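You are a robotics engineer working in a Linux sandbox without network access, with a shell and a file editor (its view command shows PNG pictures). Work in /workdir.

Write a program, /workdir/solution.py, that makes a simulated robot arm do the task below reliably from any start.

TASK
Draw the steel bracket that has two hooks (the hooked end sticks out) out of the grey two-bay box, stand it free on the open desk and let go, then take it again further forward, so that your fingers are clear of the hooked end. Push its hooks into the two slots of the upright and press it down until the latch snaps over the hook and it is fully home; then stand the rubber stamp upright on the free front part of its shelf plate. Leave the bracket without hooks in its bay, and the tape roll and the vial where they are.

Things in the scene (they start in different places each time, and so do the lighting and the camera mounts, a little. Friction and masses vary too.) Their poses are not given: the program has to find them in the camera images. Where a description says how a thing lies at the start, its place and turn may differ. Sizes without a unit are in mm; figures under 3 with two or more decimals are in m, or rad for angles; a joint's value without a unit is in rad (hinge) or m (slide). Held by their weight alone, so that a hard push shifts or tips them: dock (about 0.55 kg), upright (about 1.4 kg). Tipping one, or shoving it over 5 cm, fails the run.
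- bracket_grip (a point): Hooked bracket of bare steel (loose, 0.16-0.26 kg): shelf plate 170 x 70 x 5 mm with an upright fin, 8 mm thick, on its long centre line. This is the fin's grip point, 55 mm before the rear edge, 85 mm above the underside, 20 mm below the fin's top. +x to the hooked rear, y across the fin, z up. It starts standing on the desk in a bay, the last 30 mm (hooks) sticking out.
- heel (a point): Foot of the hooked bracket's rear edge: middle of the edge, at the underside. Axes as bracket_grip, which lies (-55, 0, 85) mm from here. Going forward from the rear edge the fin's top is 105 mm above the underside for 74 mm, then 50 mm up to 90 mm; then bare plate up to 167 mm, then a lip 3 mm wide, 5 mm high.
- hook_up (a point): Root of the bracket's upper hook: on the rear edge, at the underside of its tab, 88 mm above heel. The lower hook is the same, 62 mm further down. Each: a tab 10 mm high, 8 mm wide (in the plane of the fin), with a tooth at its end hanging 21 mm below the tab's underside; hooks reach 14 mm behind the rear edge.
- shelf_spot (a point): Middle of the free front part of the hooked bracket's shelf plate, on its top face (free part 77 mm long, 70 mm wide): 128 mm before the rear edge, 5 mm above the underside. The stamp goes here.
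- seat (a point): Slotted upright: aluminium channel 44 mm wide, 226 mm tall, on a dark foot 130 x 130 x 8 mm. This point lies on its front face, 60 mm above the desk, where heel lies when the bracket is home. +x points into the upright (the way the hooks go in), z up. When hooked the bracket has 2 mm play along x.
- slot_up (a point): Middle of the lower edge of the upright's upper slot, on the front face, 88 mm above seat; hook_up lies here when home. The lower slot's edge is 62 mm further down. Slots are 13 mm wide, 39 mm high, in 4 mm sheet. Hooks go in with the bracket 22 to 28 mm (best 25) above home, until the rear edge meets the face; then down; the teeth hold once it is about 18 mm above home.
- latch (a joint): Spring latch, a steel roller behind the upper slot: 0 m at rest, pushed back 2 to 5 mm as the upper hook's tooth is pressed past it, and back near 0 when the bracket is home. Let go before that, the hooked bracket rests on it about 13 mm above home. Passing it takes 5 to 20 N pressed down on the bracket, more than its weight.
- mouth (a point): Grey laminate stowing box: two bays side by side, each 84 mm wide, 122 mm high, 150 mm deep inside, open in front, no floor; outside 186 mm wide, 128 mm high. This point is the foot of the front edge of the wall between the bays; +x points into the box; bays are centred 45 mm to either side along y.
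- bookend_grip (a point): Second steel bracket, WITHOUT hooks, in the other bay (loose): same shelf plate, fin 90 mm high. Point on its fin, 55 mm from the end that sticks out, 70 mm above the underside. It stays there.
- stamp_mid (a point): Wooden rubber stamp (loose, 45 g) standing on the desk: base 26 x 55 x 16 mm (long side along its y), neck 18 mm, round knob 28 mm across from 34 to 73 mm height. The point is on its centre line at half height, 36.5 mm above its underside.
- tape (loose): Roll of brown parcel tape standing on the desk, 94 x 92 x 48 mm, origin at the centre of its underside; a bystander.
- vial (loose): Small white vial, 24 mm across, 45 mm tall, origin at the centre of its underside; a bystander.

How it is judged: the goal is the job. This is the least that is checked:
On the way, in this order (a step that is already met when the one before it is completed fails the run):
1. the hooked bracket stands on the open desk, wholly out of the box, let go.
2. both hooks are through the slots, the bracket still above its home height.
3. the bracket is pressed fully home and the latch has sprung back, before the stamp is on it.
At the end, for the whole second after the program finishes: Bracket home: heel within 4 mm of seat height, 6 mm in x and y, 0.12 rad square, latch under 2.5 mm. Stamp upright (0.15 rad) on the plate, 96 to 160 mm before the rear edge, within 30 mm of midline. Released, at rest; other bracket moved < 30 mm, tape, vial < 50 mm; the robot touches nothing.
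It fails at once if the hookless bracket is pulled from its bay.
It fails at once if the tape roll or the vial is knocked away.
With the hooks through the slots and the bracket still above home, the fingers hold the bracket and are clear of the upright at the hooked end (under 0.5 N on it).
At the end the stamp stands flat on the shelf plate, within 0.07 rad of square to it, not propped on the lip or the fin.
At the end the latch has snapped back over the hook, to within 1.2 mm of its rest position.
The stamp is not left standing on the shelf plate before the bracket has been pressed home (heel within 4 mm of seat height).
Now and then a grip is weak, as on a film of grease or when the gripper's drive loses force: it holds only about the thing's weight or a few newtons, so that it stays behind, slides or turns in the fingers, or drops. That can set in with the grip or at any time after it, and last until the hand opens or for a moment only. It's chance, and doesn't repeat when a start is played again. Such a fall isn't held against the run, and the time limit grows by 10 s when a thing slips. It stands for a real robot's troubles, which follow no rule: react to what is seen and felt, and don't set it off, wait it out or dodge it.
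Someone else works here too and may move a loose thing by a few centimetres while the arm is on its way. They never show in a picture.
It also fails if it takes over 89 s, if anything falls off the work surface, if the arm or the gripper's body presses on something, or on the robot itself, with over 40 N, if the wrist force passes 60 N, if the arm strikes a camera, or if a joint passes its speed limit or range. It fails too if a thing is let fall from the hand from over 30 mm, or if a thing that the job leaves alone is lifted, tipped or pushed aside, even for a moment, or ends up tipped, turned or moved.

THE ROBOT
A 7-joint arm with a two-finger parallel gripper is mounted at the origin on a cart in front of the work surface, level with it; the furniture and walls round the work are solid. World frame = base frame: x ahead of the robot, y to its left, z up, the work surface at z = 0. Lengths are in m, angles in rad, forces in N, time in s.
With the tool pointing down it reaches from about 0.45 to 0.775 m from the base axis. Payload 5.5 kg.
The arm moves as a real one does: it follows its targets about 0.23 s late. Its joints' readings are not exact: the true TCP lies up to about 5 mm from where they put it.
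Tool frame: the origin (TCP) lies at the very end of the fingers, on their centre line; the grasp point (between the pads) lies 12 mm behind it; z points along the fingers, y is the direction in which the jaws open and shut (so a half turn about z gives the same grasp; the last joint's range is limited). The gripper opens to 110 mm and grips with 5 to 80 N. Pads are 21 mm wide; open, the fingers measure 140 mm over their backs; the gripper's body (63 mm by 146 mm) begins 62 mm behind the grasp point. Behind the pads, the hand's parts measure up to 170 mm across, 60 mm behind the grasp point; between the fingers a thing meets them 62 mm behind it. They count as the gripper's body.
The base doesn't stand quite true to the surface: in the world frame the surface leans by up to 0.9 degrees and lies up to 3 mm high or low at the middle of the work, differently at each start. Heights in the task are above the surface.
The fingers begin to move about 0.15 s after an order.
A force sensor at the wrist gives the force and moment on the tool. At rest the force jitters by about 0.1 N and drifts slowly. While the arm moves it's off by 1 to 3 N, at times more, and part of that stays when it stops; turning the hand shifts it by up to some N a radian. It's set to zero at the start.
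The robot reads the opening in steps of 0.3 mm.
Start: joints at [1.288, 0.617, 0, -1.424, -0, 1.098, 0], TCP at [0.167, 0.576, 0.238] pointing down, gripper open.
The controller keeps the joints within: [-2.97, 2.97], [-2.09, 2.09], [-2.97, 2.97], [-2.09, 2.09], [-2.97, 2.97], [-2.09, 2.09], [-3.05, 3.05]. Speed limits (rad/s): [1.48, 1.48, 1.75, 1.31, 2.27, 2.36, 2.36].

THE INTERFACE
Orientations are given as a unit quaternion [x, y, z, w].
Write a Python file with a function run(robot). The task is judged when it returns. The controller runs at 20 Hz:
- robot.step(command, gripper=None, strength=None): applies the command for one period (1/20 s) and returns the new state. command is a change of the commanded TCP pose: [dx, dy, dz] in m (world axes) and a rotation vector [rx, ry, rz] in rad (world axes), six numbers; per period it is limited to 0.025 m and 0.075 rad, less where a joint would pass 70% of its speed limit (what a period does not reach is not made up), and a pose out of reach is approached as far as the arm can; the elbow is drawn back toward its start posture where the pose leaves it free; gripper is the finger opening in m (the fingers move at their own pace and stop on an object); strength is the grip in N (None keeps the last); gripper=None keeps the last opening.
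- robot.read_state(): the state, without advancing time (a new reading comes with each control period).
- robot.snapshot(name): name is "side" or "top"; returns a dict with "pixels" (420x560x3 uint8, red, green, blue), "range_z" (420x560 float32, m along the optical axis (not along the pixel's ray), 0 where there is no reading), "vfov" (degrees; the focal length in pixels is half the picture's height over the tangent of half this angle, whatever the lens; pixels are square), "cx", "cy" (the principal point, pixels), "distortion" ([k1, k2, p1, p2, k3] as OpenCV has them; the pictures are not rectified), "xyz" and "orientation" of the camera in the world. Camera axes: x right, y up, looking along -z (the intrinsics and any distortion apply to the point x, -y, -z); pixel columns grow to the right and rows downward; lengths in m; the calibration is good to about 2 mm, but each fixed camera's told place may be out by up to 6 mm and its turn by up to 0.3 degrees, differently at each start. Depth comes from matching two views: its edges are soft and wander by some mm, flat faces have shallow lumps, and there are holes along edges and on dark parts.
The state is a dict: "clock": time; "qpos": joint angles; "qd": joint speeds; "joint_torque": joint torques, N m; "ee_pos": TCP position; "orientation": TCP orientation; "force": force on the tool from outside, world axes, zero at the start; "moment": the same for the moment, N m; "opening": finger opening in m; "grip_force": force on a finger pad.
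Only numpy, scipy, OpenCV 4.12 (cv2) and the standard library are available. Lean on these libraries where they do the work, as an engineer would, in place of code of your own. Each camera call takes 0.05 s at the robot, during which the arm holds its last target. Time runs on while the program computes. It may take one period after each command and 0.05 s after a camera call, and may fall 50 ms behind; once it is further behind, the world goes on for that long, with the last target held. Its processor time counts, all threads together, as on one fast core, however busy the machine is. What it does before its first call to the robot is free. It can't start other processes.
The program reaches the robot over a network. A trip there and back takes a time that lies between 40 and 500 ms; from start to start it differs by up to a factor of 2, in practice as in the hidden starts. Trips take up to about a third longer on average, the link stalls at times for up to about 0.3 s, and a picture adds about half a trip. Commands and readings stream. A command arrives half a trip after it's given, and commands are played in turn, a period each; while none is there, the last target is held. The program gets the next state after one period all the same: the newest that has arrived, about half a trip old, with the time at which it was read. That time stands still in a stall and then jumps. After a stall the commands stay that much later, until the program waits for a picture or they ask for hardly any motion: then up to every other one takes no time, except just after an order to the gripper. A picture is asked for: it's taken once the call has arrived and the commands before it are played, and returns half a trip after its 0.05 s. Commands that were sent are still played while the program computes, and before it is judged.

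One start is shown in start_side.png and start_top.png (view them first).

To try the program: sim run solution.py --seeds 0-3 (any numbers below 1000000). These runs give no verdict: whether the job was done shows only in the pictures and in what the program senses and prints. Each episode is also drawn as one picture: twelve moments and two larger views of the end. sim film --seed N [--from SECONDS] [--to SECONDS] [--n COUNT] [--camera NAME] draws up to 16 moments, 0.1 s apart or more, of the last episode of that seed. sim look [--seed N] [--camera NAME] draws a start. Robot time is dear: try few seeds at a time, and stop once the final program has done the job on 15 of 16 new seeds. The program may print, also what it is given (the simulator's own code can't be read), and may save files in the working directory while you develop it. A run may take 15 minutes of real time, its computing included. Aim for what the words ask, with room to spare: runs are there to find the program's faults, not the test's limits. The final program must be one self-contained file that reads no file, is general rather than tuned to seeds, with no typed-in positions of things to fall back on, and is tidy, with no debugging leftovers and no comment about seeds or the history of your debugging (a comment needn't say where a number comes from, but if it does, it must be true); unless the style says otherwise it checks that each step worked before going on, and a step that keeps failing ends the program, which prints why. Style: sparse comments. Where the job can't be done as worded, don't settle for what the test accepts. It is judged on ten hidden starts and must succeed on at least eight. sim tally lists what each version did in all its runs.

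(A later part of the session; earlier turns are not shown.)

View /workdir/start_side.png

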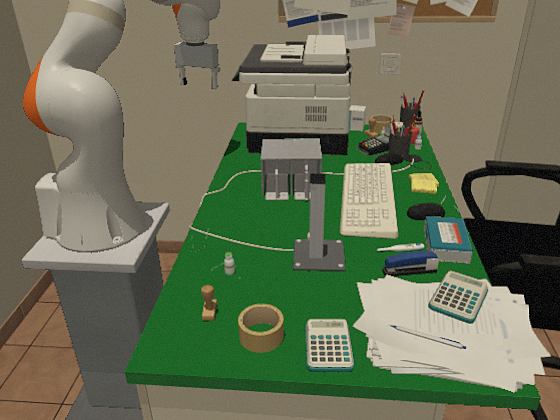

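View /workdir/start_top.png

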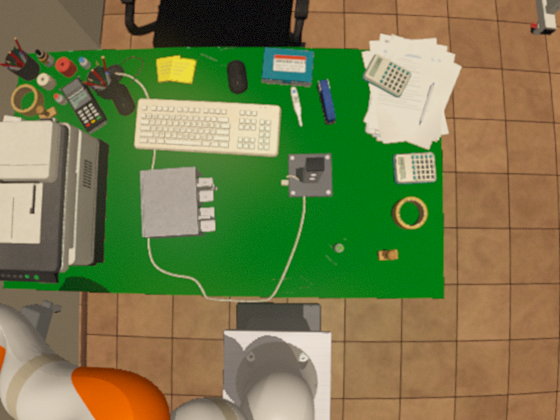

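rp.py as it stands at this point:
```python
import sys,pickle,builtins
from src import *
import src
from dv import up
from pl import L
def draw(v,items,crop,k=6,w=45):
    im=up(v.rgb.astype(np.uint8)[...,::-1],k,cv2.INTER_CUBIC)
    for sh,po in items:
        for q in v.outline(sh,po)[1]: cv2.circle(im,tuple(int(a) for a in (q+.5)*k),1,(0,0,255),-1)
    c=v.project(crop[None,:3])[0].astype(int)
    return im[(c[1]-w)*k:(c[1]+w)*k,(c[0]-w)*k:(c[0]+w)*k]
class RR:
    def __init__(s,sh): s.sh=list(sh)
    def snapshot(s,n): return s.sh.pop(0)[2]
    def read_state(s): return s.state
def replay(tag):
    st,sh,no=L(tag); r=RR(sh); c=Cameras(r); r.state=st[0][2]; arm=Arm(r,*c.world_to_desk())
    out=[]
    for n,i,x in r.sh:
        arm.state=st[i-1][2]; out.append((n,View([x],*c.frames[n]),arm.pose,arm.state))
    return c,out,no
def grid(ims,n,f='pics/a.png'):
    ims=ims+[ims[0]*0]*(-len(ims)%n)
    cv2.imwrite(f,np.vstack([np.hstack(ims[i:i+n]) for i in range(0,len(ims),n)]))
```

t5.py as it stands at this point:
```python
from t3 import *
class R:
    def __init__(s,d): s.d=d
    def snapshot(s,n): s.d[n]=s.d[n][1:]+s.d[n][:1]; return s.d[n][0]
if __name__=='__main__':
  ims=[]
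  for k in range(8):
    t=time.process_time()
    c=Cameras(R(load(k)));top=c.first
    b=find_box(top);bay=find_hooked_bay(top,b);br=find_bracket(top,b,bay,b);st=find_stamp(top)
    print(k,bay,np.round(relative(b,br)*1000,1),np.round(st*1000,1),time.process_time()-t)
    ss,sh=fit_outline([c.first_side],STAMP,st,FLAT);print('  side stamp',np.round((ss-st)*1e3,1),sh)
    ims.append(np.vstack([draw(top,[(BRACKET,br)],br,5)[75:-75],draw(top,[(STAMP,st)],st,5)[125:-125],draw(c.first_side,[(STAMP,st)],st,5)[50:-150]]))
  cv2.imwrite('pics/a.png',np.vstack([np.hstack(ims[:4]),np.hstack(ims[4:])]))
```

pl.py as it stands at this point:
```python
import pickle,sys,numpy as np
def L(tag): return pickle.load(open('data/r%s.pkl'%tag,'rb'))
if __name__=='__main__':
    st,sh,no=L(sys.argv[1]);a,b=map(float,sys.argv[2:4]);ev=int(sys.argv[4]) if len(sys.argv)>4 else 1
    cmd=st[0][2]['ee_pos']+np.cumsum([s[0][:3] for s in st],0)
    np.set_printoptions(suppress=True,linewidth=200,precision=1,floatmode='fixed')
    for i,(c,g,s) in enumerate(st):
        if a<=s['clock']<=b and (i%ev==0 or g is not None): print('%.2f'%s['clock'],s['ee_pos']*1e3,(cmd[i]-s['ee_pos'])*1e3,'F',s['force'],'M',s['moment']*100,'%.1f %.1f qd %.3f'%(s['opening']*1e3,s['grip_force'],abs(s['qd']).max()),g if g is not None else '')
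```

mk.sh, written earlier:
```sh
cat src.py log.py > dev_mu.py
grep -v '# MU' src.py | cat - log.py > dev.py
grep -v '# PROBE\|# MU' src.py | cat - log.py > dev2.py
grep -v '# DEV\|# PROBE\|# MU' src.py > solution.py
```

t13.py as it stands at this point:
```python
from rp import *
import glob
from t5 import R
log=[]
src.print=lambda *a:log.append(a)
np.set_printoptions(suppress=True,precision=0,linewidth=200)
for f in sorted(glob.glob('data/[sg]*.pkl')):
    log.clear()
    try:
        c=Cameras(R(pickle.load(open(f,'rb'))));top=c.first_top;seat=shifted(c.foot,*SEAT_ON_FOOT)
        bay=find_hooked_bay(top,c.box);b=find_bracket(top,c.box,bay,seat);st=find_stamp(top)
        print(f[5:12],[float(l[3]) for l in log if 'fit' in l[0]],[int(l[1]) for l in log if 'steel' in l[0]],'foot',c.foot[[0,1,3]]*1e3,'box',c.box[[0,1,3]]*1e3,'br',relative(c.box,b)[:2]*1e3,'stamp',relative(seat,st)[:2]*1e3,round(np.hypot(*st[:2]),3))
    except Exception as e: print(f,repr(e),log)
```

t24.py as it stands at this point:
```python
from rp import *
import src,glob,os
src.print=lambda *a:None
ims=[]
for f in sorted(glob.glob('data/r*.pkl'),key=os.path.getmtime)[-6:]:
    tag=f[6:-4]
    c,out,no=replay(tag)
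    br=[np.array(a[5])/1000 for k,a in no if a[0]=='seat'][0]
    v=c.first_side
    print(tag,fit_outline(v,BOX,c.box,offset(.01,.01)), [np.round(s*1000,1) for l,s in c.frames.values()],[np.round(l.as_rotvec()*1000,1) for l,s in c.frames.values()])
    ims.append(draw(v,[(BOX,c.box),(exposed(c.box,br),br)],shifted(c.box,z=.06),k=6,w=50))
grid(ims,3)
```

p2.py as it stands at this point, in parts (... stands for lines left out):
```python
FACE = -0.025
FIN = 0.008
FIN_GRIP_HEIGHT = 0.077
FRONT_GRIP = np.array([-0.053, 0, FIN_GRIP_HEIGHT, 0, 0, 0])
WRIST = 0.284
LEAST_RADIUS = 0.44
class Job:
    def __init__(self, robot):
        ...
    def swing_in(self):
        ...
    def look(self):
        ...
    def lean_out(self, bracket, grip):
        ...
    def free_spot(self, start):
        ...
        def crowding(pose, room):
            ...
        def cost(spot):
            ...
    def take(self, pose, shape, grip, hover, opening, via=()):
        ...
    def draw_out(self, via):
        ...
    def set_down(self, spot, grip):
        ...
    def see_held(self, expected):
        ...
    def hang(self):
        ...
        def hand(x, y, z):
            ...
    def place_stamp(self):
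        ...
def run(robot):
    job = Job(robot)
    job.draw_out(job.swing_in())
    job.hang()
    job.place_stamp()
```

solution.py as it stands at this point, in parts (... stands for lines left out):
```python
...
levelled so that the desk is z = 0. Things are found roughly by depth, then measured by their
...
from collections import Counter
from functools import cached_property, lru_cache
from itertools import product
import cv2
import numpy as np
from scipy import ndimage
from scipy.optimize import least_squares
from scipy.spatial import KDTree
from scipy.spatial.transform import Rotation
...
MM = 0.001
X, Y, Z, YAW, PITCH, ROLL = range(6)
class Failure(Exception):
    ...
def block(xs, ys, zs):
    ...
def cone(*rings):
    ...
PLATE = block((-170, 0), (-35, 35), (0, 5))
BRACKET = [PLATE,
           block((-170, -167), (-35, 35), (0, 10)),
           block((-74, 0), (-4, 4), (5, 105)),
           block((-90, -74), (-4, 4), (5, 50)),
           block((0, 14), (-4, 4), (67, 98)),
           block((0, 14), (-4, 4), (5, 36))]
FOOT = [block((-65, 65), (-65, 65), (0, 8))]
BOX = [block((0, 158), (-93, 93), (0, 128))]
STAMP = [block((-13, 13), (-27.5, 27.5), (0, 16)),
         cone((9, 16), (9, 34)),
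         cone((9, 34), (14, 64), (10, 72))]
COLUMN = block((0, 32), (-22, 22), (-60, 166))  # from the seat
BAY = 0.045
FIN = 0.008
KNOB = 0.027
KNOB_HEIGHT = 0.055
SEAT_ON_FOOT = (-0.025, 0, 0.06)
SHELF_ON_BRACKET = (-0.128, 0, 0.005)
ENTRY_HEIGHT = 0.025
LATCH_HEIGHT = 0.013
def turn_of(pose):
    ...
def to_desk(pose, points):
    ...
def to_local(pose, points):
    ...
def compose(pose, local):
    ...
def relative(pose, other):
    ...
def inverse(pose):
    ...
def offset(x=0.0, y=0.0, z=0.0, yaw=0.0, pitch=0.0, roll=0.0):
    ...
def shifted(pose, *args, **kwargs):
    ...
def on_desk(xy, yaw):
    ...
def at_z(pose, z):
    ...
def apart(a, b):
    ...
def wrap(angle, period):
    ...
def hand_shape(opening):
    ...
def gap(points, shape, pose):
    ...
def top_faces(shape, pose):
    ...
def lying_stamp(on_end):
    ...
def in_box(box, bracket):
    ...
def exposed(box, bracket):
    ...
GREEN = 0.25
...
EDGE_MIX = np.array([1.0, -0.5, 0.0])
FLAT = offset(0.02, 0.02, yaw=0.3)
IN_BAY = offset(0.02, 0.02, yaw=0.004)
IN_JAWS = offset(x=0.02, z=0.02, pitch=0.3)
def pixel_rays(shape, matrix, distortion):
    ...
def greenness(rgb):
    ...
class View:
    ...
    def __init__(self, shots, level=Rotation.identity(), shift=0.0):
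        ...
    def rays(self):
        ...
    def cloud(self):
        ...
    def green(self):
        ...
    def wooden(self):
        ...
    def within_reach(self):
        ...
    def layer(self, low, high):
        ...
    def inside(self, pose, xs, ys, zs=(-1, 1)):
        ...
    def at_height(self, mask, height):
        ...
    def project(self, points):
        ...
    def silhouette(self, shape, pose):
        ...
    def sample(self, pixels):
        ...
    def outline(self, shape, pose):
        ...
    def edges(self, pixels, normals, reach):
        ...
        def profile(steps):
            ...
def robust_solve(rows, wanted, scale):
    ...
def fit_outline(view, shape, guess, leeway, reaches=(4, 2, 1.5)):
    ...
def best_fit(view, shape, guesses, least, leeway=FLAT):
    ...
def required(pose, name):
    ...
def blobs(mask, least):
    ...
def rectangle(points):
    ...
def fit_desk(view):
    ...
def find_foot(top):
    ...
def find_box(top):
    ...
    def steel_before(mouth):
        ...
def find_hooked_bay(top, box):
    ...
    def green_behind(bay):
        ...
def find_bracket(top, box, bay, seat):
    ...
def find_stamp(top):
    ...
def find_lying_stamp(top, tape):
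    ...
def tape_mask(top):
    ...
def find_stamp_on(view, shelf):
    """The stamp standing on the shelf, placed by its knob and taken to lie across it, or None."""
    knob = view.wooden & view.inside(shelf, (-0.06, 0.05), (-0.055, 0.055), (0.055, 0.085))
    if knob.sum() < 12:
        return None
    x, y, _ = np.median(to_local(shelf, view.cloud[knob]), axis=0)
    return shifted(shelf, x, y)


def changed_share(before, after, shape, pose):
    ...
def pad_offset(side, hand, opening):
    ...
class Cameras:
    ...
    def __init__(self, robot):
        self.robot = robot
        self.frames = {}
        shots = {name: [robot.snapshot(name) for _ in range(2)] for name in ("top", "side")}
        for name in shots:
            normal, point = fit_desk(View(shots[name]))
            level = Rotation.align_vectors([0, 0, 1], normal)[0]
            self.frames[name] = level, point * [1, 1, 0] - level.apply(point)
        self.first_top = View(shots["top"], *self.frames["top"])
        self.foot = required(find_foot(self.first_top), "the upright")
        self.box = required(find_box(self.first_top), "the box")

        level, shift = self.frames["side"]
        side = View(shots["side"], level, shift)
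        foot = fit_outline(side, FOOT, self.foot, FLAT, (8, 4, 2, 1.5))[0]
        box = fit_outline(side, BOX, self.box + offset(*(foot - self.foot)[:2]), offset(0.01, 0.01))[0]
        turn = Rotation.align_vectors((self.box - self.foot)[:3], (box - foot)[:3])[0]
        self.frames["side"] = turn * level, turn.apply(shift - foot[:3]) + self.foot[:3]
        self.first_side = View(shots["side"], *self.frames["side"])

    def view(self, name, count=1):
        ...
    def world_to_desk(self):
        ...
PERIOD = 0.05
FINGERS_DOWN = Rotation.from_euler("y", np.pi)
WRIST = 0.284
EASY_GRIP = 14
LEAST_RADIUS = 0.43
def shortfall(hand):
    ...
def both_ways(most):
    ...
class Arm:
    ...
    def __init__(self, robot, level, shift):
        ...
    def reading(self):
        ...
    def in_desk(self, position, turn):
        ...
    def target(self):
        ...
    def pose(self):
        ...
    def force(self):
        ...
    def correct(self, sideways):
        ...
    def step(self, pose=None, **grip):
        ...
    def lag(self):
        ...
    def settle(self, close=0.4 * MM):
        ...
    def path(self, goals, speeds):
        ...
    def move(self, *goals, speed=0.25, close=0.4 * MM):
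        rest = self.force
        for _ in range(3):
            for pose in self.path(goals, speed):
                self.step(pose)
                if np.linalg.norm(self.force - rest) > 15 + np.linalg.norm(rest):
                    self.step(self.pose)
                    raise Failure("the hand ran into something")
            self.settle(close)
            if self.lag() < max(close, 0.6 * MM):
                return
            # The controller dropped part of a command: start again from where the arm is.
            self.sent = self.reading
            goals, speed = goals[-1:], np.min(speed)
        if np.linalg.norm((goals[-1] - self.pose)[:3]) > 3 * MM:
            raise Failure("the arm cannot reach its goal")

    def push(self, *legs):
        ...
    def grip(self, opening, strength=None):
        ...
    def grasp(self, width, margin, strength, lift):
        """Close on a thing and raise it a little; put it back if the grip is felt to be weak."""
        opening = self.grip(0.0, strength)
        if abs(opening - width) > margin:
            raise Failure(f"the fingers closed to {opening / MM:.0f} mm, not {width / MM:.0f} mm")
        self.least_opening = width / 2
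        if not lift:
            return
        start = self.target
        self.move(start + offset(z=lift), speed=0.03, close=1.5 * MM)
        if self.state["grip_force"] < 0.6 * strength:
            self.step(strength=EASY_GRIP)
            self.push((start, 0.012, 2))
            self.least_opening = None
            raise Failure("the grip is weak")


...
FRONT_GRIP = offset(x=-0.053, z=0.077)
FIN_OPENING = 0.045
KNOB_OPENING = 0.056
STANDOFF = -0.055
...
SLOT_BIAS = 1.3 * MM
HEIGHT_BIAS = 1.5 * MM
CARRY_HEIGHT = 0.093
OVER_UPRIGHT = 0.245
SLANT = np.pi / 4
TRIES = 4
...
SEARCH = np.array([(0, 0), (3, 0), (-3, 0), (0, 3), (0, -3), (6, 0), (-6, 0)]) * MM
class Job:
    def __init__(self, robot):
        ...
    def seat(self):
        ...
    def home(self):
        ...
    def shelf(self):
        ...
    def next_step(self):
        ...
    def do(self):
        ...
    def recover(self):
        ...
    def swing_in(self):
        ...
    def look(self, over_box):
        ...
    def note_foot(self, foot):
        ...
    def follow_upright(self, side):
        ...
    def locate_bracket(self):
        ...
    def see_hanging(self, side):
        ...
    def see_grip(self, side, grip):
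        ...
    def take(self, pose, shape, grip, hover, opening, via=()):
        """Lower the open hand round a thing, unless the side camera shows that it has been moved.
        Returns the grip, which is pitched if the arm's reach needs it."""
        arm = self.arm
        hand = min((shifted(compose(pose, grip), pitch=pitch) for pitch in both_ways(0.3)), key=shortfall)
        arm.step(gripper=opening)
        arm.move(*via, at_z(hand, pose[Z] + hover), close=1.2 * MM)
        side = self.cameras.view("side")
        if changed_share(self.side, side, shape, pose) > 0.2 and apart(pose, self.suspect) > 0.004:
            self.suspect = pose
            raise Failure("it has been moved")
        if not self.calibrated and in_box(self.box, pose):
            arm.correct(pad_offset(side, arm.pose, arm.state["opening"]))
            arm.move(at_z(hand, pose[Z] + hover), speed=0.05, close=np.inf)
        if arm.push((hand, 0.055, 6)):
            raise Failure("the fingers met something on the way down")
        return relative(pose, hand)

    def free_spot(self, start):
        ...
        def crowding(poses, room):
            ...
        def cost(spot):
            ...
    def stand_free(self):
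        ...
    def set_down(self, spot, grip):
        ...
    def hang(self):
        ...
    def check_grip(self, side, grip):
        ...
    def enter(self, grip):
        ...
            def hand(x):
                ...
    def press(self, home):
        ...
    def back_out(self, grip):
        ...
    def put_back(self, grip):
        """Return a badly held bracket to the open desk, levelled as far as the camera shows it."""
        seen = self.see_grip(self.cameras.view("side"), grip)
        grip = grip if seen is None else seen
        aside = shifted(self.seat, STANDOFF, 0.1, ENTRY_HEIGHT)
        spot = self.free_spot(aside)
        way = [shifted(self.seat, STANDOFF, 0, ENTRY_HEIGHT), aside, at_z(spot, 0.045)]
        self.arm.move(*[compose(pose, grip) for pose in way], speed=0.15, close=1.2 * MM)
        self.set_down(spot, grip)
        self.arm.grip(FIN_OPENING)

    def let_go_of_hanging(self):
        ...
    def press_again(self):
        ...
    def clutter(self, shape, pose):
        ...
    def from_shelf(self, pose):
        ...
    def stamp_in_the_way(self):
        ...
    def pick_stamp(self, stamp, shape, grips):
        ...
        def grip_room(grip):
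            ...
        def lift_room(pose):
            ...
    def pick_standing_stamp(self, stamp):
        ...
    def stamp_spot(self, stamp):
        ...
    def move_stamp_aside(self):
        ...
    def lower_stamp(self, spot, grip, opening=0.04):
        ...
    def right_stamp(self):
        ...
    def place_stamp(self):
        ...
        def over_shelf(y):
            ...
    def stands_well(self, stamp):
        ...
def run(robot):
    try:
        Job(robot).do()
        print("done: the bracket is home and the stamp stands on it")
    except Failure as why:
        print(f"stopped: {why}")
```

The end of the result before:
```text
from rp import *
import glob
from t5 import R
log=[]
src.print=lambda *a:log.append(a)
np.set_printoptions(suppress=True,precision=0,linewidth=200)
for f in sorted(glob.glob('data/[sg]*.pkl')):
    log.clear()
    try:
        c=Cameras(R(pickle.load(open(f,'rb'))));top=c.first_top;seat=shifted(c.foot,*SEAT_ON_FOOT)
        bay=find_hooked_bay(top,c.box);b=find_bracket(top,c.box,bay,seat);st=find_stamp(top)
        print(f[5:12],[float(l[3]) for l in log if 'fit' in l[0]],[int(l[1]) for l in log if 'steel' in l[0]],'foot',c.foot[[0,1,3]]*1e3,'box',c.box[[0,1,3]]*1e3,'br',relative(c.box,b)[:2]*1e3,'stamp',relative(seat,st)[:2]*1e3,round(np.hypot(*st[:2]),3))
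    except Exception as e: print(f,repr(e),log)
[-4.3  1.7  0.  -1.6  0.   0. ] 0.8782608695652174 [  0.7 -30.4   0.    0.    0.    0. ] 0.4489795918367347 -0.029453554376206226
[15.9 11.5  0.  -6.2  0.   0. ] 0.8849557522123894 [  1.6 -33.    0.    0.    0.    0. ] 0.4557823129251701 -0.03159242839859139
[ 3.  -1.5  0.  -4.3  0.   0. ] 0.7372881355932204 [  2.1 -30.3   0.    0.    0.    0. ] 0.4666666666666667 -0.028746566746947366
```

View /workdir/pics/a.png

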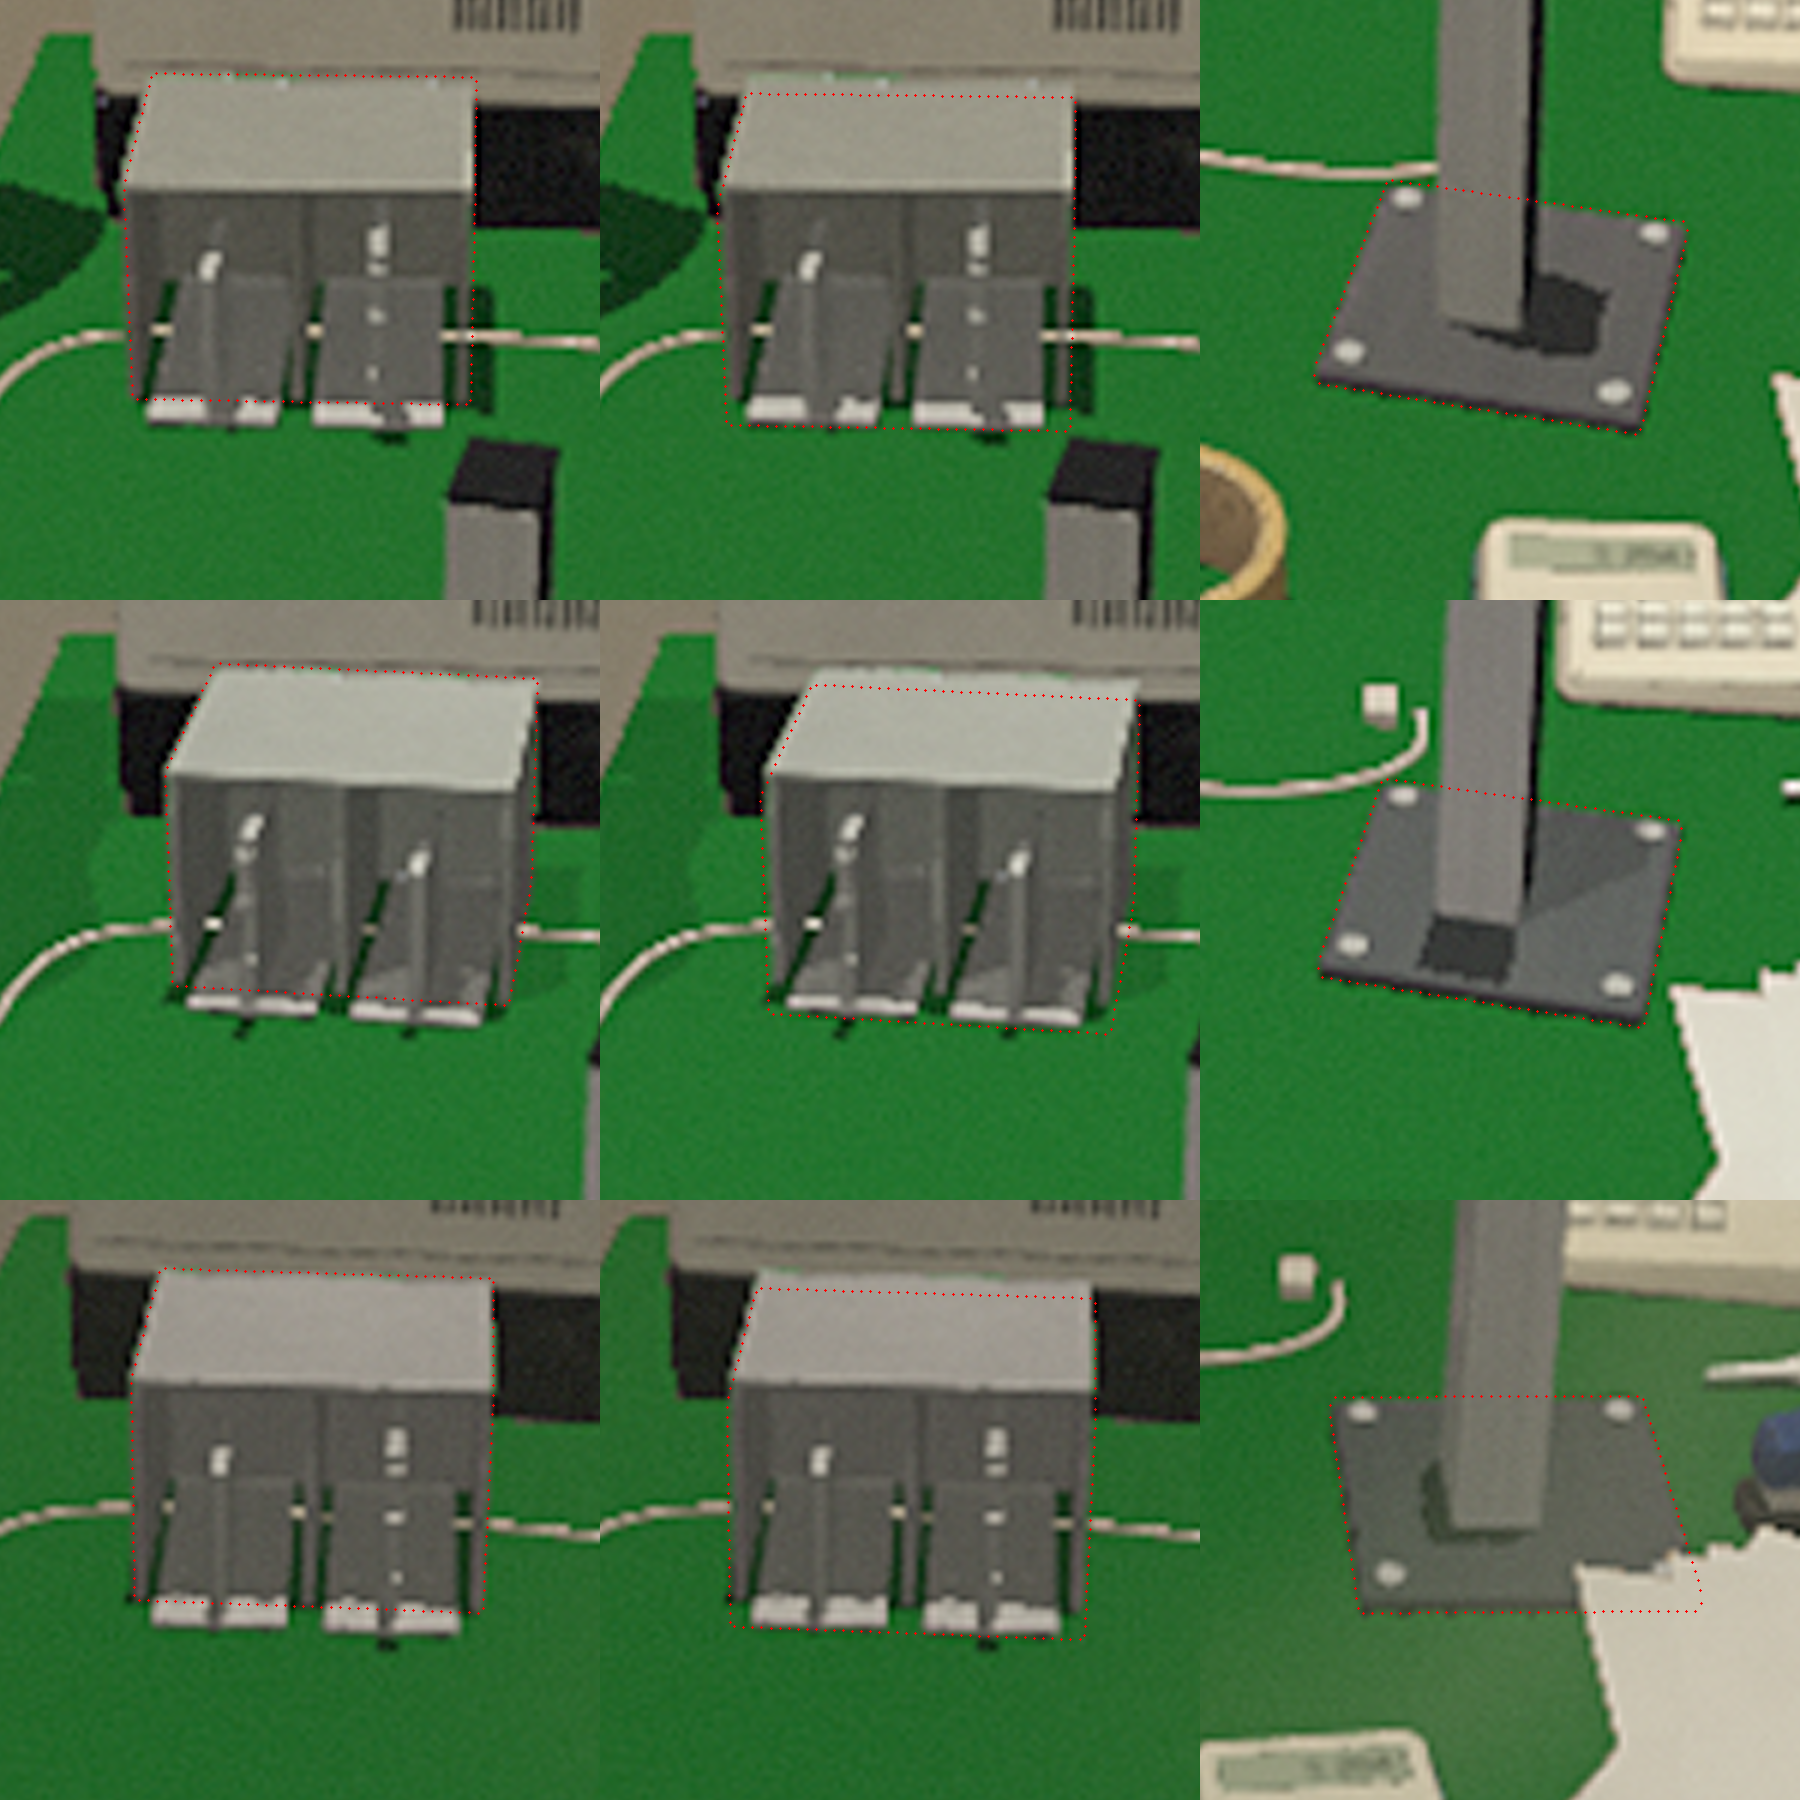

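```bash
cd /workdir && python3 - <<'E'
s=open('src.py').read()
def rep(a,b):
    global s
    assert s.count(a)==1,(s.count(a),a); s=s.replace(a,b)
rep("offset(*(foot - self.foot)[:2]), offset(0.01, 0.01))[0]","offset(*(foot - self.foot)[:2]), offset(y=0.01))[0]")
rep("aside, at_z(spot, 0.045)]","aside, at_z(spot, 0.045 if seen is None else 0.022)]")
open('src.py','w').write(s)
E
cat > t26.py <<'E'
from rp import *
import glob,os
from t5 import R
src.print=lambda *a:None
def chk(name,c,extra=''):
    top=c.first_top;seat=shifted(c.foot,*SEAT_ON_FOOT)
    bay=find_hooked_bay(top,c.box);b=find_bracket(top,c.box,bay,seat)
    v=c.first_side
    p,s=fit_outline(v,exposed(c.box,b)[:1],b,offset(.01,.01),(3,2,1.5))
    bx,s2=fit_outline(v,BOX,c.box,offset(y=.01))
    print(name,'turn %.1f'%(c.frames['side'][0].as_rotvec()[2]*1e3),'plate side-top',np.round(relative(b,p)[:2]*1e3,1),round(s,2),'box',np.round(relative(c.box,bx)[1]*1e3,1),round(s2,2),extra)
for f in sorted(glob.glob('data/[sg]*.pkl')): chk(f,Cameras(R(pickle.load(open(f,'rb')))))
for f in sorted(glob.glob('data/r*.pkl'),key=os.path.getmtime):
    c,out,no=replay(f[6:-4]); n,v,p,s=out[0]
    chk(f,c,(round(pad_offset(v,p,s['opening'])*1e3,1),[float(a[1]) for k,a in no if a[0]=='   pads']))
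E
python3 t26.py
```

```text
data/g0_948.pkl turn 4.2 plate side-top [2.  0.4] 0.56 box 0.1 0.3 
data/g1_946.pkl turn 2.6 plate side-top [2.8 0.7] 0.61 box -0.1 0.38 
data/g2_945.pkl turn -3.6 plate side-top [4.1 0.2] 0.59 box -0.0 0.27 
data/g3_943.pkl turn -7.4 plate side-top [0.2 0.9] 0.61 box 0.1 0.27 
data/g4_979.pkl turn -5.8 plate side-top [2.4 0.7] 0.62 box 0.2 0.41 
data/g5_976.pkl turn -7.5 plate side-top [0.3 0.6] 0.58 box -0.0 0.34 
data/g6_982.pkl turn 2.2 plate side-top [2.7 1.9] 0.61 box 0.1 0.28 
data/g7_985.pkl turn 0.1 plate side-top [ 0.8 -0.1] 0.59 box -0.0 0.45 
data/s33728.pkl turn -4.9 plate side-top [-0.7  1.3] 0.62 box -0.2 0.35 
data/s33861.pkl turn -1.7 plate side-top [3.5 2.1] 0.63 box -0.0 0.28 
data/s34072.pkl turn -3.8 plate side-top [-1.4  0.7] 0.59 box 0.0 0.29 
data/s34753.pkl turn 2.1 plate side-top [-3.2  1.4] 0.47 box 0.1 0.29 
data/s35411.pkl turn -2.3 plate side-top [-0.1  0.2] 0.34 box -0.0 0.28 
data/s35451.pkl turn -6.3 plate side-top [ 1.8 -0.3] 0.6 box 0.6 0.38 
data/s35683.pkl turn -4.2 plate side-top [4.1 0.1] 0.61 box 0.2 0.44 
data/s35691.pkl turn -2.4 plate side-top [2.2 0.6] 0.59 box -0.0 0.29 
data/s36222.pkl turn 4.1 plate side-top [-9.2  6. ] 0.31 box 0.2 0.32 
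data/s36344.pkl turn -7.4 plate side-top [5.1 0.7] 0.61 box 0.0 0.35 
data/s36386.pkl turn -0.3 plate side-top [-0.5  0.1] 0.62 box -0.0 0.41 
data/s36491.pkl turn -2.3 plate side-top [ 0.3 -0.2] 0.61 box -0.1 0.31 
data/s37019.pkl turn -3.9 plate side-top [3.1 0.8] 0.61 box -0.0 0.31 
data/s37181.pkl turn -6.5 plate side-top [-0.2  1.7] 0.61 box 0.1 0.29 
data/s37294.pkl turn -1.9 plate side-top [1.9 0.1] 0.61 box 0.1 0.39 
data/s38012.pkl turn -3.6 plate side-top [0.2 0.3] 0.59 box 0.0 0.4 
data/s38135.pkl turn -3.0 plate side-top [2.8 0.2] 0.62 box -0.2 0.34 
data/s38602.pkl turn 4.7 plate side-top [2.2 0.4] 0.61 box -0.1 0.45 
data/s38654.pkl turn 5.5 plate side-top [3.4 0.1] 0.62 box 0.0 0.42 
data/s39150.pkl turn -3.5 plate side-top [ 4.6 -0.4] 0.62 box -0.1 0.3 
data/s39893.pkl turn -3.1 plate side-top [ 0.6 -0.5] 0.59 box 0.1 0.43 
data/s40029.pkl turn -1.0 plate side-top [3.7 0.1] 0.61 box 0.0 0.32 
data/s40509.pkl turn -3.9 plate side-top [-0.1  1.2] 0.33 box -0.0 0.28 
data/s40610.pkl turn -2.5 plate side-top [2.3 0.8] 0.61 box -0.1 0.25 
data/r38813.pkl turn -7.4 plate side-top [0.5 0.9] 0.61 box 0.1 0.27 (0.0, [])
data/r37000.pkl turn -3.8 plate side-top [4.1 0.3] 0.59 box -0.0 0.27 (np.float64(6.5), [7.0])
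data/r36767.pkl turn 4.0 plate side-top [2.4 0.5] 0.56 box 0.1 0.3 (np.float64(7.5), [7.5])
data/r38012.pkl turn -3.6 plate side-top [0.2 0.3] 0.59 box 0.0 0.4 (np.float64(-2.5), [1.0])
data/r39150.pkl turn -3.5 plate side-top [ 4.6 -0.4] 0.62 box -0.1 0.3 (np.float64(1.0), [1.0])
data/r40217.pkl turn -7.4 plate side-top [1.  0.8] 0.58 box -0.0 0.34 (np.float64(0.0), [0.5])
data/r40511.pkl turn 2.6 plate side-top [2.6 0.7] 0.61 box -0.1 0.4 (np.float64(6.0), [6.0])
data/r36455.pkl turn -5.8 plate side-top [2.3 0.6] 0.62 box 0.2 0.41 (np.float64(4.5), [5.0])
data/r38602.pkl turn 4.7 plate side-top [2.2 0.4] 0.61 box -0.1 0.45 (np.float64(2.0), [2.0])
data/r35451.pkl turn -6.3 plate side-top [ 1.8 -0.3] 0.6 box 0.6 0.38 (np.float64(2.5), [3.0])
data/r35683.pkl turn -4.2 plate side-top [4.1 0.1] 0.61 box 0.2 0.44 (np.float64(-0.5), [0.0])
data/r40029.pkl turn -1.0 plate side-top [3.7 0.1] 0.61 box 0.0 0.32 (np.float64(5.0), [5.5])
data/r35411.pkl turn -2.3 plate side-top [-0.1  0.2] 0.34 box -0.0 0.28 (np.float64(0.5), [0.5])
data/r36386.pkl turn -0.3 plate side-top [-0.5  0.1] 0.62 box -0.0 0.41 (np.float64(5.0), [5.0])
data/r36491.pkl turn -2.3 plate side-top [ 0.3 -0.2] 0.61 box -0.1 0.31 (np.float64(1.5), [3.0])
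data/r35691.pkl turn -2.4 plate side-top [2.2 0.6] 0.59 box -0.0 0.29 (np.float64(6.5), [6.500000000000001])
data/r34072.pkl turn -3.8 plate side-top [-1.4  0.7] 0.59 box 0.0 0.29 (np.float64(2.5), [5.0])
data/r37494.pkl turn -0.3 plate side-top [-0.6  0.5] 0.61 box -0.0 0.29 (np.float64(5.0), [9.5, -2.0])
data/r36292.pkl turn -0.9 plate side-top [-1.5  0.3] 0.56 box 0.0 0.31 (np.float64(0.0), [4.0])
```

```bash
cd /workdir && python3 - <<'E'
s=open('src.py').read()
def rep(a,b):
    global s
    assert s.count(a)==1,(s.count(a),a); s=s.replace(a,b)
rep("pad_offset(side, arm.pose, ","pad_offset(side, arm.target, ")
rep('''        """Close on a thing and raise it a little; put it back if the grip is felt to be weak."""
''','''        """Close gently on a thing and raise it a little; put it back if the grip is felt to be weak."""
        for opening in np.arange(width + 0.02, width, -0.002):
            self.step(gripper=opening)
''')
open('src.py','w').write(s)
E
sh mk.sh; sim run dev2.py --seeds 40,41,42 | grep -v ' fit \|follow\|foot\|change\|steel'; sim tally | tail -2
cat > t27.py <<'E'
import sys,numpy as np
from pl import L
for tag in sys.argv[1:]:
    st,sh,no=L(tag)
    i=[k for k,s in enumerate(st) if s[1] is not None and abs(s[1]-0.028)<1e-6][0]
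    f0=np.mean([s[2]['force'] for s in st[i:i+3]],0)
    print(tag,[(round(s[2]['opening']*1e3),round(float(s[2]['force'][0]-f0[0]),1)) for s in st[i+3:i+24]])
E
```

```text
seed 40: ran (52.63 s, 0.47 s of it while the program computed)
  peaks (forces smoothed over 0.04 s; joint_speed as a share of its limit): {'wrist_N': 18.65, 'joint_speed': 0.46}
  printed:
      0.8 seat [613.8, -147.2, 60.0, -174.7, 0.0, 0.0] box [481.1, 305.5, 0.0, 1506.9, 0.0, 0.0] bracket [434.2, 280.4, 0.0, -1638.3, 0.0, 0.0]
      3.3 == stand free
      3.3 spot [533.3, 29.5, 0.0, -174.7, 0.0, 0.0]
      5.1    pads 3.0 60.8
     15.6 set down [-0.1, -0.0, -0.3, 0.0, 0.1, -0.0]
     18.2 miss [2.8, 2.1, 0.0, 9.5, -0.1, 0.0] 0.0
     18.2 == hang
     26.9 slip [-2.0, -0.0, 0.4, 0.0, 1.4, 0.0]
     31.8 enter 0.0 0.0 -0.1797228723206055
     36.5 press True [0.0, 0.0, -0.9, 0.0, 0.0, 0.0]
     37.8 hanging [-0.5, -0.0, -0.5, -0.0, -17.2, 0.0]
     37.8 == place stamp
     37.8 stamp [400.6, -215.7, 0.0, -473.3, 0.0, 0.0] grip [0.0, 0.0, 50.0, 0.0, 0.0, 0.0] 0.0315797529711433
     44.0 escape [0.0, 0.0, 8.0, 0.0, 0.0, 0.0]
     49.4 lowered [0.0, -0.0, -1.5, 0.0, 0.0, 0.0]
     51.1 placed [-0.3, -8.6, -0.0, 0.0, 0.0, 0.0]
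     51.1 done: the bracket is home and the stamp stands on it
    log 37494
seed 41: ran (52.16 s, 0.78 s of it while the program computed)
  peaks (forces smoothed over 0.04 s; joint_speed as a share of its limit): {'wrist_N': 25.11, 'joint_speed': 0.44}; upsets: ['upright was moved 15 mm at 10.5 s']
  printed:
      0.7 seat [653.9, -159.3, 60.0, 131.0, 0.0, 0.0] box [499.2, 288.2, 0.0, 1609.2, 0.0, 0.0] bracket [545.0, 261.3, 0.0, -1530.5, 0.0, 0.0]
      3.2 == stand free
      3.2 spot [572.9, 72.1, 0.0, 131.0, 0.0, 0.0]
      4.9    pads -0.5 37.2
     15.3 set down [0.3, 0.1, -0.1, 0.0, -0.6, 0.0]
     17.8 miss [4.7, 3.8, -0.0, 8.1, 0.6, -0.0] 0.0
     17.8 == hang
     26.4 slip [0.3, -0.0, 0.4, -0.0, -5.3, 0.0]
     31.2 enter 0.0 0.0 -0.2166396393444866
     35.8 press True [-0.0, 0.0, -0.6, 0.0, 0.0, -0.0]
     37.2 hanging [1.0, -0.0, -0.9, 0.0, -18.8, -0.0]
     37.2 == place stamp
     37.2 stamp [492.6, -368.5, 0.0, -360.6, 0.0, 0.0] grip [0.0, 0.0, 50.0, 0.0, 0.0, 0.0] 0.05474459254884986
     43.4 escape [0.0, 0.0, 8.0, 0.0, 0.0, 0.0]
     49.2 lowered [-0.0, 0.0, -1.5, -0.0, 0.0, 0.0]
     50.7 placed [-5.3, -11.1, 0.0, 0.0, 0.0, 0.0]
     50.7 done: the bracket is home and the stamp stands on it
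    log 36292
seed 42: ran (52.29 s, 0.41 s of it while the program computed)
  peaks (forces smoothed over 0.04 s; joint_speed as a share of its limit): {'wrist_N': 26.56, 'joint_speed': 0.47}
  printed:
      0.6 seat [619.6, -127.6, 60.0, 76.2, 0.0, 0.0] box [449.6, 309.1, 0.0, 1679.1, 0.0, 0.0] bracket [407.5, 274.9, 0.0, -1461.8, 0.0, 0.0]
      3.1 == stand free
      3.1 spot [614.3, 72.6, 0.0, 76.2, 0.0, 0.0]
      4.8    pads 5.0 35.8
     15.6 set down [0.5, 0.0, -0.2, -0.0, -1.1, 0.0]
     18.3 miss [0.9, 1.4, -0.0, 6.5, 1.1, -0.0] 0.0
     18.3 == hang
     26.9 slip [0.3, -0.0, 0.6, -0.0, -10.1, 0.0]
     31.7 enter 0.0 0.0 -0.3530178421280675
     36.3 press True [0.0, -0.0, -0.7, 0.0, -0.0, -0.0]
     37.5 hanging [0.8, -0.0, -0.0, 0.0, -28.7, -0.0]
     37.5 == place stamp
     37.5 stamp [358.6, -262.7, 0.0, 210.4, 0.0, 0.0] grip [0.0, 0.0, 50.0, 0.0, 0.0, 0.0] 0.02540721181129121
     43.8 escape [0.0, 0.0, 8.0, 0.0, 0.0, 0.0]
     49.1 lowered [0.0, -0.0, -0.1, -0.0, 0.0, 0.0]
     50.8 placed [-0.4, -8.5, 0.0, 0.0, 0.0, 0.0]
     50.8 done: the bracket is home and the stamp stands on it
    log 36110
seed 40 drawn, picture: /workdir/pics/film_61_40.png
seed 41 drawn, picture: /workdir/pics/film_61_41.png
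seed 42 drawn, picture: /workdir/pics/film_61_42.png
3 run
version 19, dev2.py: 3 runs, on seeds 40-42; peak wrist force 27 N, highest fall 0 mm, largest shift of a thing to be left alone 0 mm
The program as it stands hasn't run.
```

```bash
cd /workdir && python3 t27.py 37494 36292 36110
```

View /workdir/pics/film_61_41.png

```text
37494 [(45, -0.0), (45, -0.2), (35, -0.1), (29, -0.2), (25, -0.0), (23, -0.1), (21, -0.2), (19, -0.1), (17, -0.1), (15, -0.0), (13, -0.0), (10, -0.1), (8, 0.8), (8, 0.0), (8, 0.0), (8, 0.0), (8, 0.0), (8, -0.1), (8, -0.1), (8, -0.2), (8, -0.2)]
36292 [(45, -0.1), (40, 0.0), (30, -0.0), (26, 0.0), (24, 0.0), (22, -0.1), (20, 0.0), (17, -0.0), (16, 0.0), (13, 0.1), (11, -0.0), (8, -1.5), (8, -0.1), (8, -0.1), (8, -0.3), (8, -0.1), (8, -0.1), (8, -0.1), (8, -0.1), (8, 0.2), (8, -0.0)]
36110 [(45, 0.0), (45, -0.1), (40, -0.1), (31, -0.0), (27, -0.0), (24, 0.0), (22, -0.1), (22, -0.1), (22, -0.1), (16, 0.0), (13, -0.1), (11, -0.0), (11, -0.0), (8, 0.2), (8, -0.0), (8, -0.0), (8, -0.1), (8, -0.0), (8, -0.0), (8, -0.0), (8, -0.0)]
```

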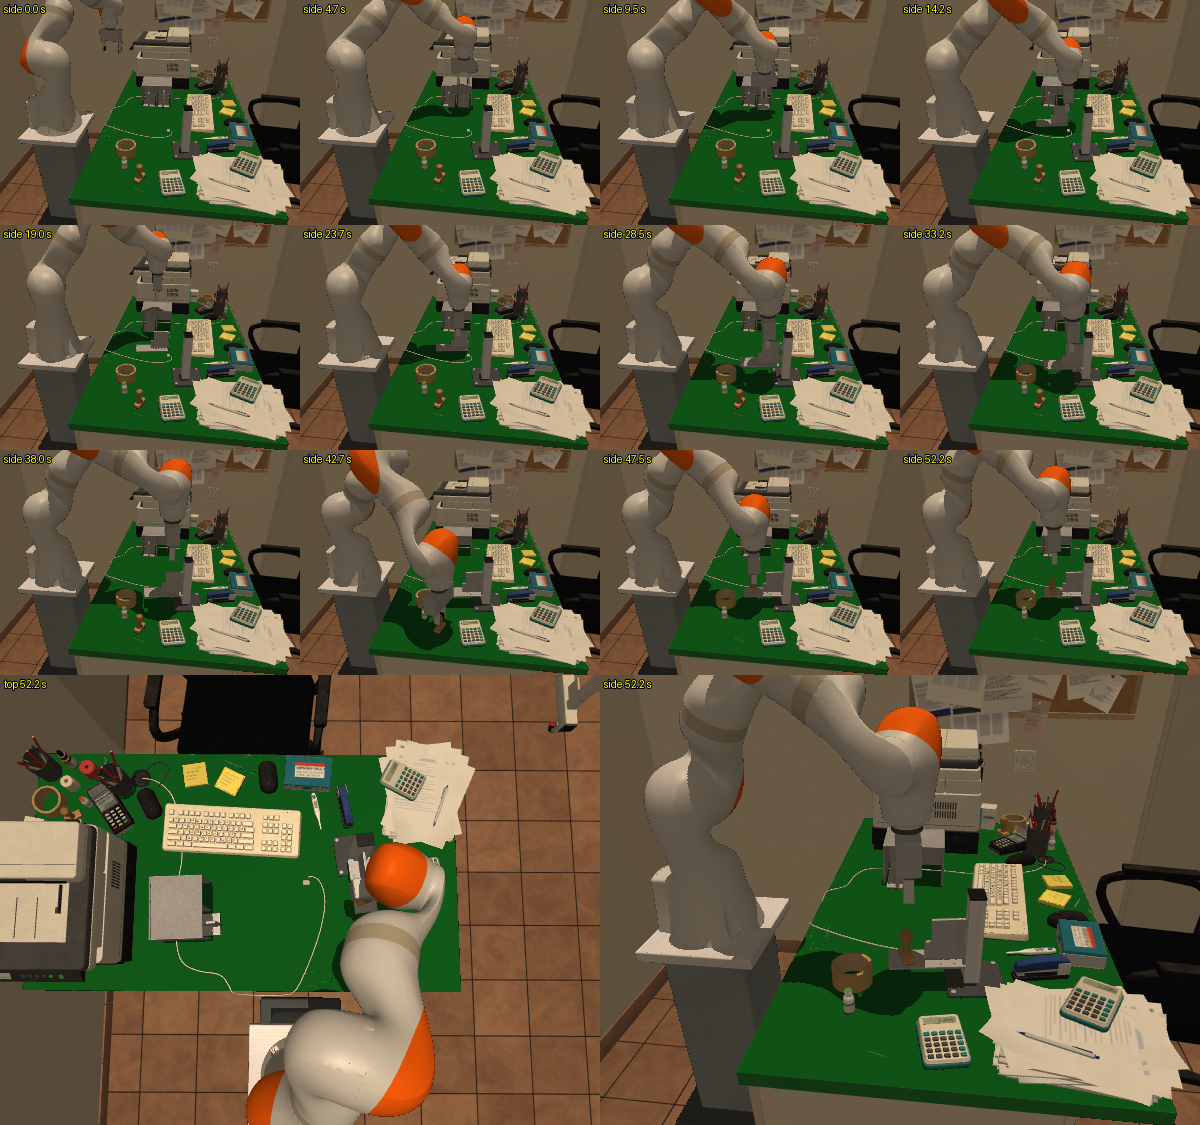

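```bash
cd /workdir && python3 - <<'E'
s=open('src.py').read()
def rep(a,b):
    global s
    assert s.count(a)==1,(s.count(a),a); s=s.replace(a,b)
rep('''    x, y, _ = np.median(to_local(shelf, view.cloud[knob]), axis=0)
''','''    within = view.cloud[knob] + 0.01 * view.rays[knob]
    x, y, _ = np.median(to_local(shelf, within), axis=0)
''')
rep('''        Job(robot).do()
        print("done: the bracket is home and the stamp stands on it")
''','''        job = Job(robot)
        job.do()
        print(f"done: the stamp stands on the bracket, which is seen {job.hanging[Z] / MM:+.1f} mm from home height")
''')
rep("            # The controller dropped part of a command: start again from where the arm is.\n","            # The controller may have cut a command short: start again from where the arm is.\n")
open('src.py','w').write(s)
E
sh mk.sh; python3 -m py_compile solution.py; awk 'length>120' solution.py; grep -n '#' solution.py; grep -n 'print' solution.py
python3 - <<'E'
import ast,re
s=open('/workdir/solution.py').read(); t=ast.parse(s)
names=[n.name for n in ast.walk(t) if isinstance(n,(ast.FunctionDef,ast.ClassDef))]+[x.id for n in ast.walk(t) if isinstance(n,ast.Assign) for tt in n.targets for x in ast.walk(tt) if isinstance(x,ast.Name)]
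print({n for n in names if len(re.findall(r'\b'+n+r'\b',s))<2})
for f in ast.walk(t):
    if isinstance(f,ast.FunctionDef):
        st={x.id for x in ast.walk(f) if isinstance(x,ast.Name) and isinstance(x.ctx,ast.Store)}|{a.arg for a in f.args.args}
        ld={x.id for x in ast.walk(f) if isinstance(x,ast.Name) and isinstance(x.ctx,ast.Load)}
        if st-ld-{'_'}: print(f.name,st-ld)
E
sim run solution.py --seeds 100-103; sim tally | tail -2
```

```text
29:# ---------------------------------------------------------------- geometry
40:# Shapes are lists of convex parts. Origins: heel, middle of the foot, mouth, middle of the base.
54:COLUMN = block((0, 32), (-22, 22), (-60, 166))  # from the seat
150:# ---------------------------------------------------------------- vision
153:# Red less half the green changes little with shadow, on the desk or on a thing.
295:        # The last unknown is a swell all round: bright things look larger than they are.
484:# ---------------------------------------------------------------- motion
509:        self.least_opening = None  # set while a thing is held
565:        # Tilting the hand swings the wrist, which asks far more of the joints than a turn does.
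585:            # The controller may have cut a command short: start again from where the arm is.
643:# ---------------------------------------------------------------- the job
649:# Found by touch: the top camera puts the slots a little to the right of where they are,
650:# and the side camera sees the held bracket a little too low.
657:# Sideways and upward offsets at which the hooks are offered to the slots.
671:        self.hanging = None  # the bracket's pose from the seat, once it is on the upright
722:    # Looking
797:    # Handling
851:        # The way only rises, so a bracket that sags in a weak grip is not driven into the desk.
855:        # Close to the robot's base the bracket is rolled a little, which keeps the wrist in reach.
867:        # The jaws had the fin centred, so its sideways miss is the error between arm and camera.
987:    # The stamp
704:                print(f"{name}: {why}")
973:            print("the bracket rests on the latch")
1128:        print(f"done: the stamp stands on the bracket, which is seen {job.hanging[Z] / MM:+.1f} mm from home height")
1130:        print(f"stopped: {why}")
{'run', 'ROLL'}
seed 100: ran (52.68 s, 0.31 s of it while the program computed)
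  peaks (forces smoothed over 0.04 s; joint_speed as a share of its limit): {'wrist_N': 26.12, 'joint_speed': 0.52}
  printed:
    done: the stamp stands on the bracket, which is seen +0.0 mm from home height
seed 101: ran (64.48 s, 0.33 s of it while the program computed)
  peaks (forces smoothed over 0.04 s; joint_speed as a share of its limit): {'wrist_N': 24.42, 'joint_speed': 0.45}
  printed:
    place stamp: the grip is weak
    done: the stamp stands on the bracket, which is seen -0.3 mm from home height
seed 102: ran (52.04 s, 0.17 s of it while the program computed)
  peaks (forces smoothed over 0.04 s; joint_speed as a share of its limit): {'wrist_N': 30.41, 'joint_speed': 0.47}; upsets: ['upright was moved 26 mm at 11.8 s']
  printed:
    done: the stamp stands on the bracket, which is seen +0.3 mm from home height
seed 103: stopped at 80.86 s: the force at the wrist passed 60 N (80.86 s, 0.31 s of it while the program computed)
  peaks (forces smoothed over 0.04 s; joint_speed as a share of its limit): {'wrist_N': 60.07, 'joint_speed': 0.47}; upsets: ['upright was moved 18 mm at 24.3 s']
  printed:
    the bracket rests on the latch
    the bracket rests on the latch
    press again: it did not pass the latch
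    the bracket rests on the latch
    press again: it did not pass the latch
    the bracket rests on the latch
    press again: it did not pass the latch
seed 100 drawn, picture: /workdir/pics/film_65_100.png
seed 101 drawn, picture: /workdir/pics/film_65_101.png
seed 102 drawn, picture: /workdir/pics/film_65_102.png
seed 103 drawn, picture: /workdir/pics/film_65_103.png
4 run
version 19, dev2.py: 3 runs, on seeds 40-42; peak wrist force 27 N, highest fall 0 mm, largest shift of a thing to be left alone 0 mm
version 20, solution.py as it stands: 4 runs, on seeds 100-103; peak wrist force 60 N, highest fall 0 mm, largest shift of a thing to be left alone 0 mm
```

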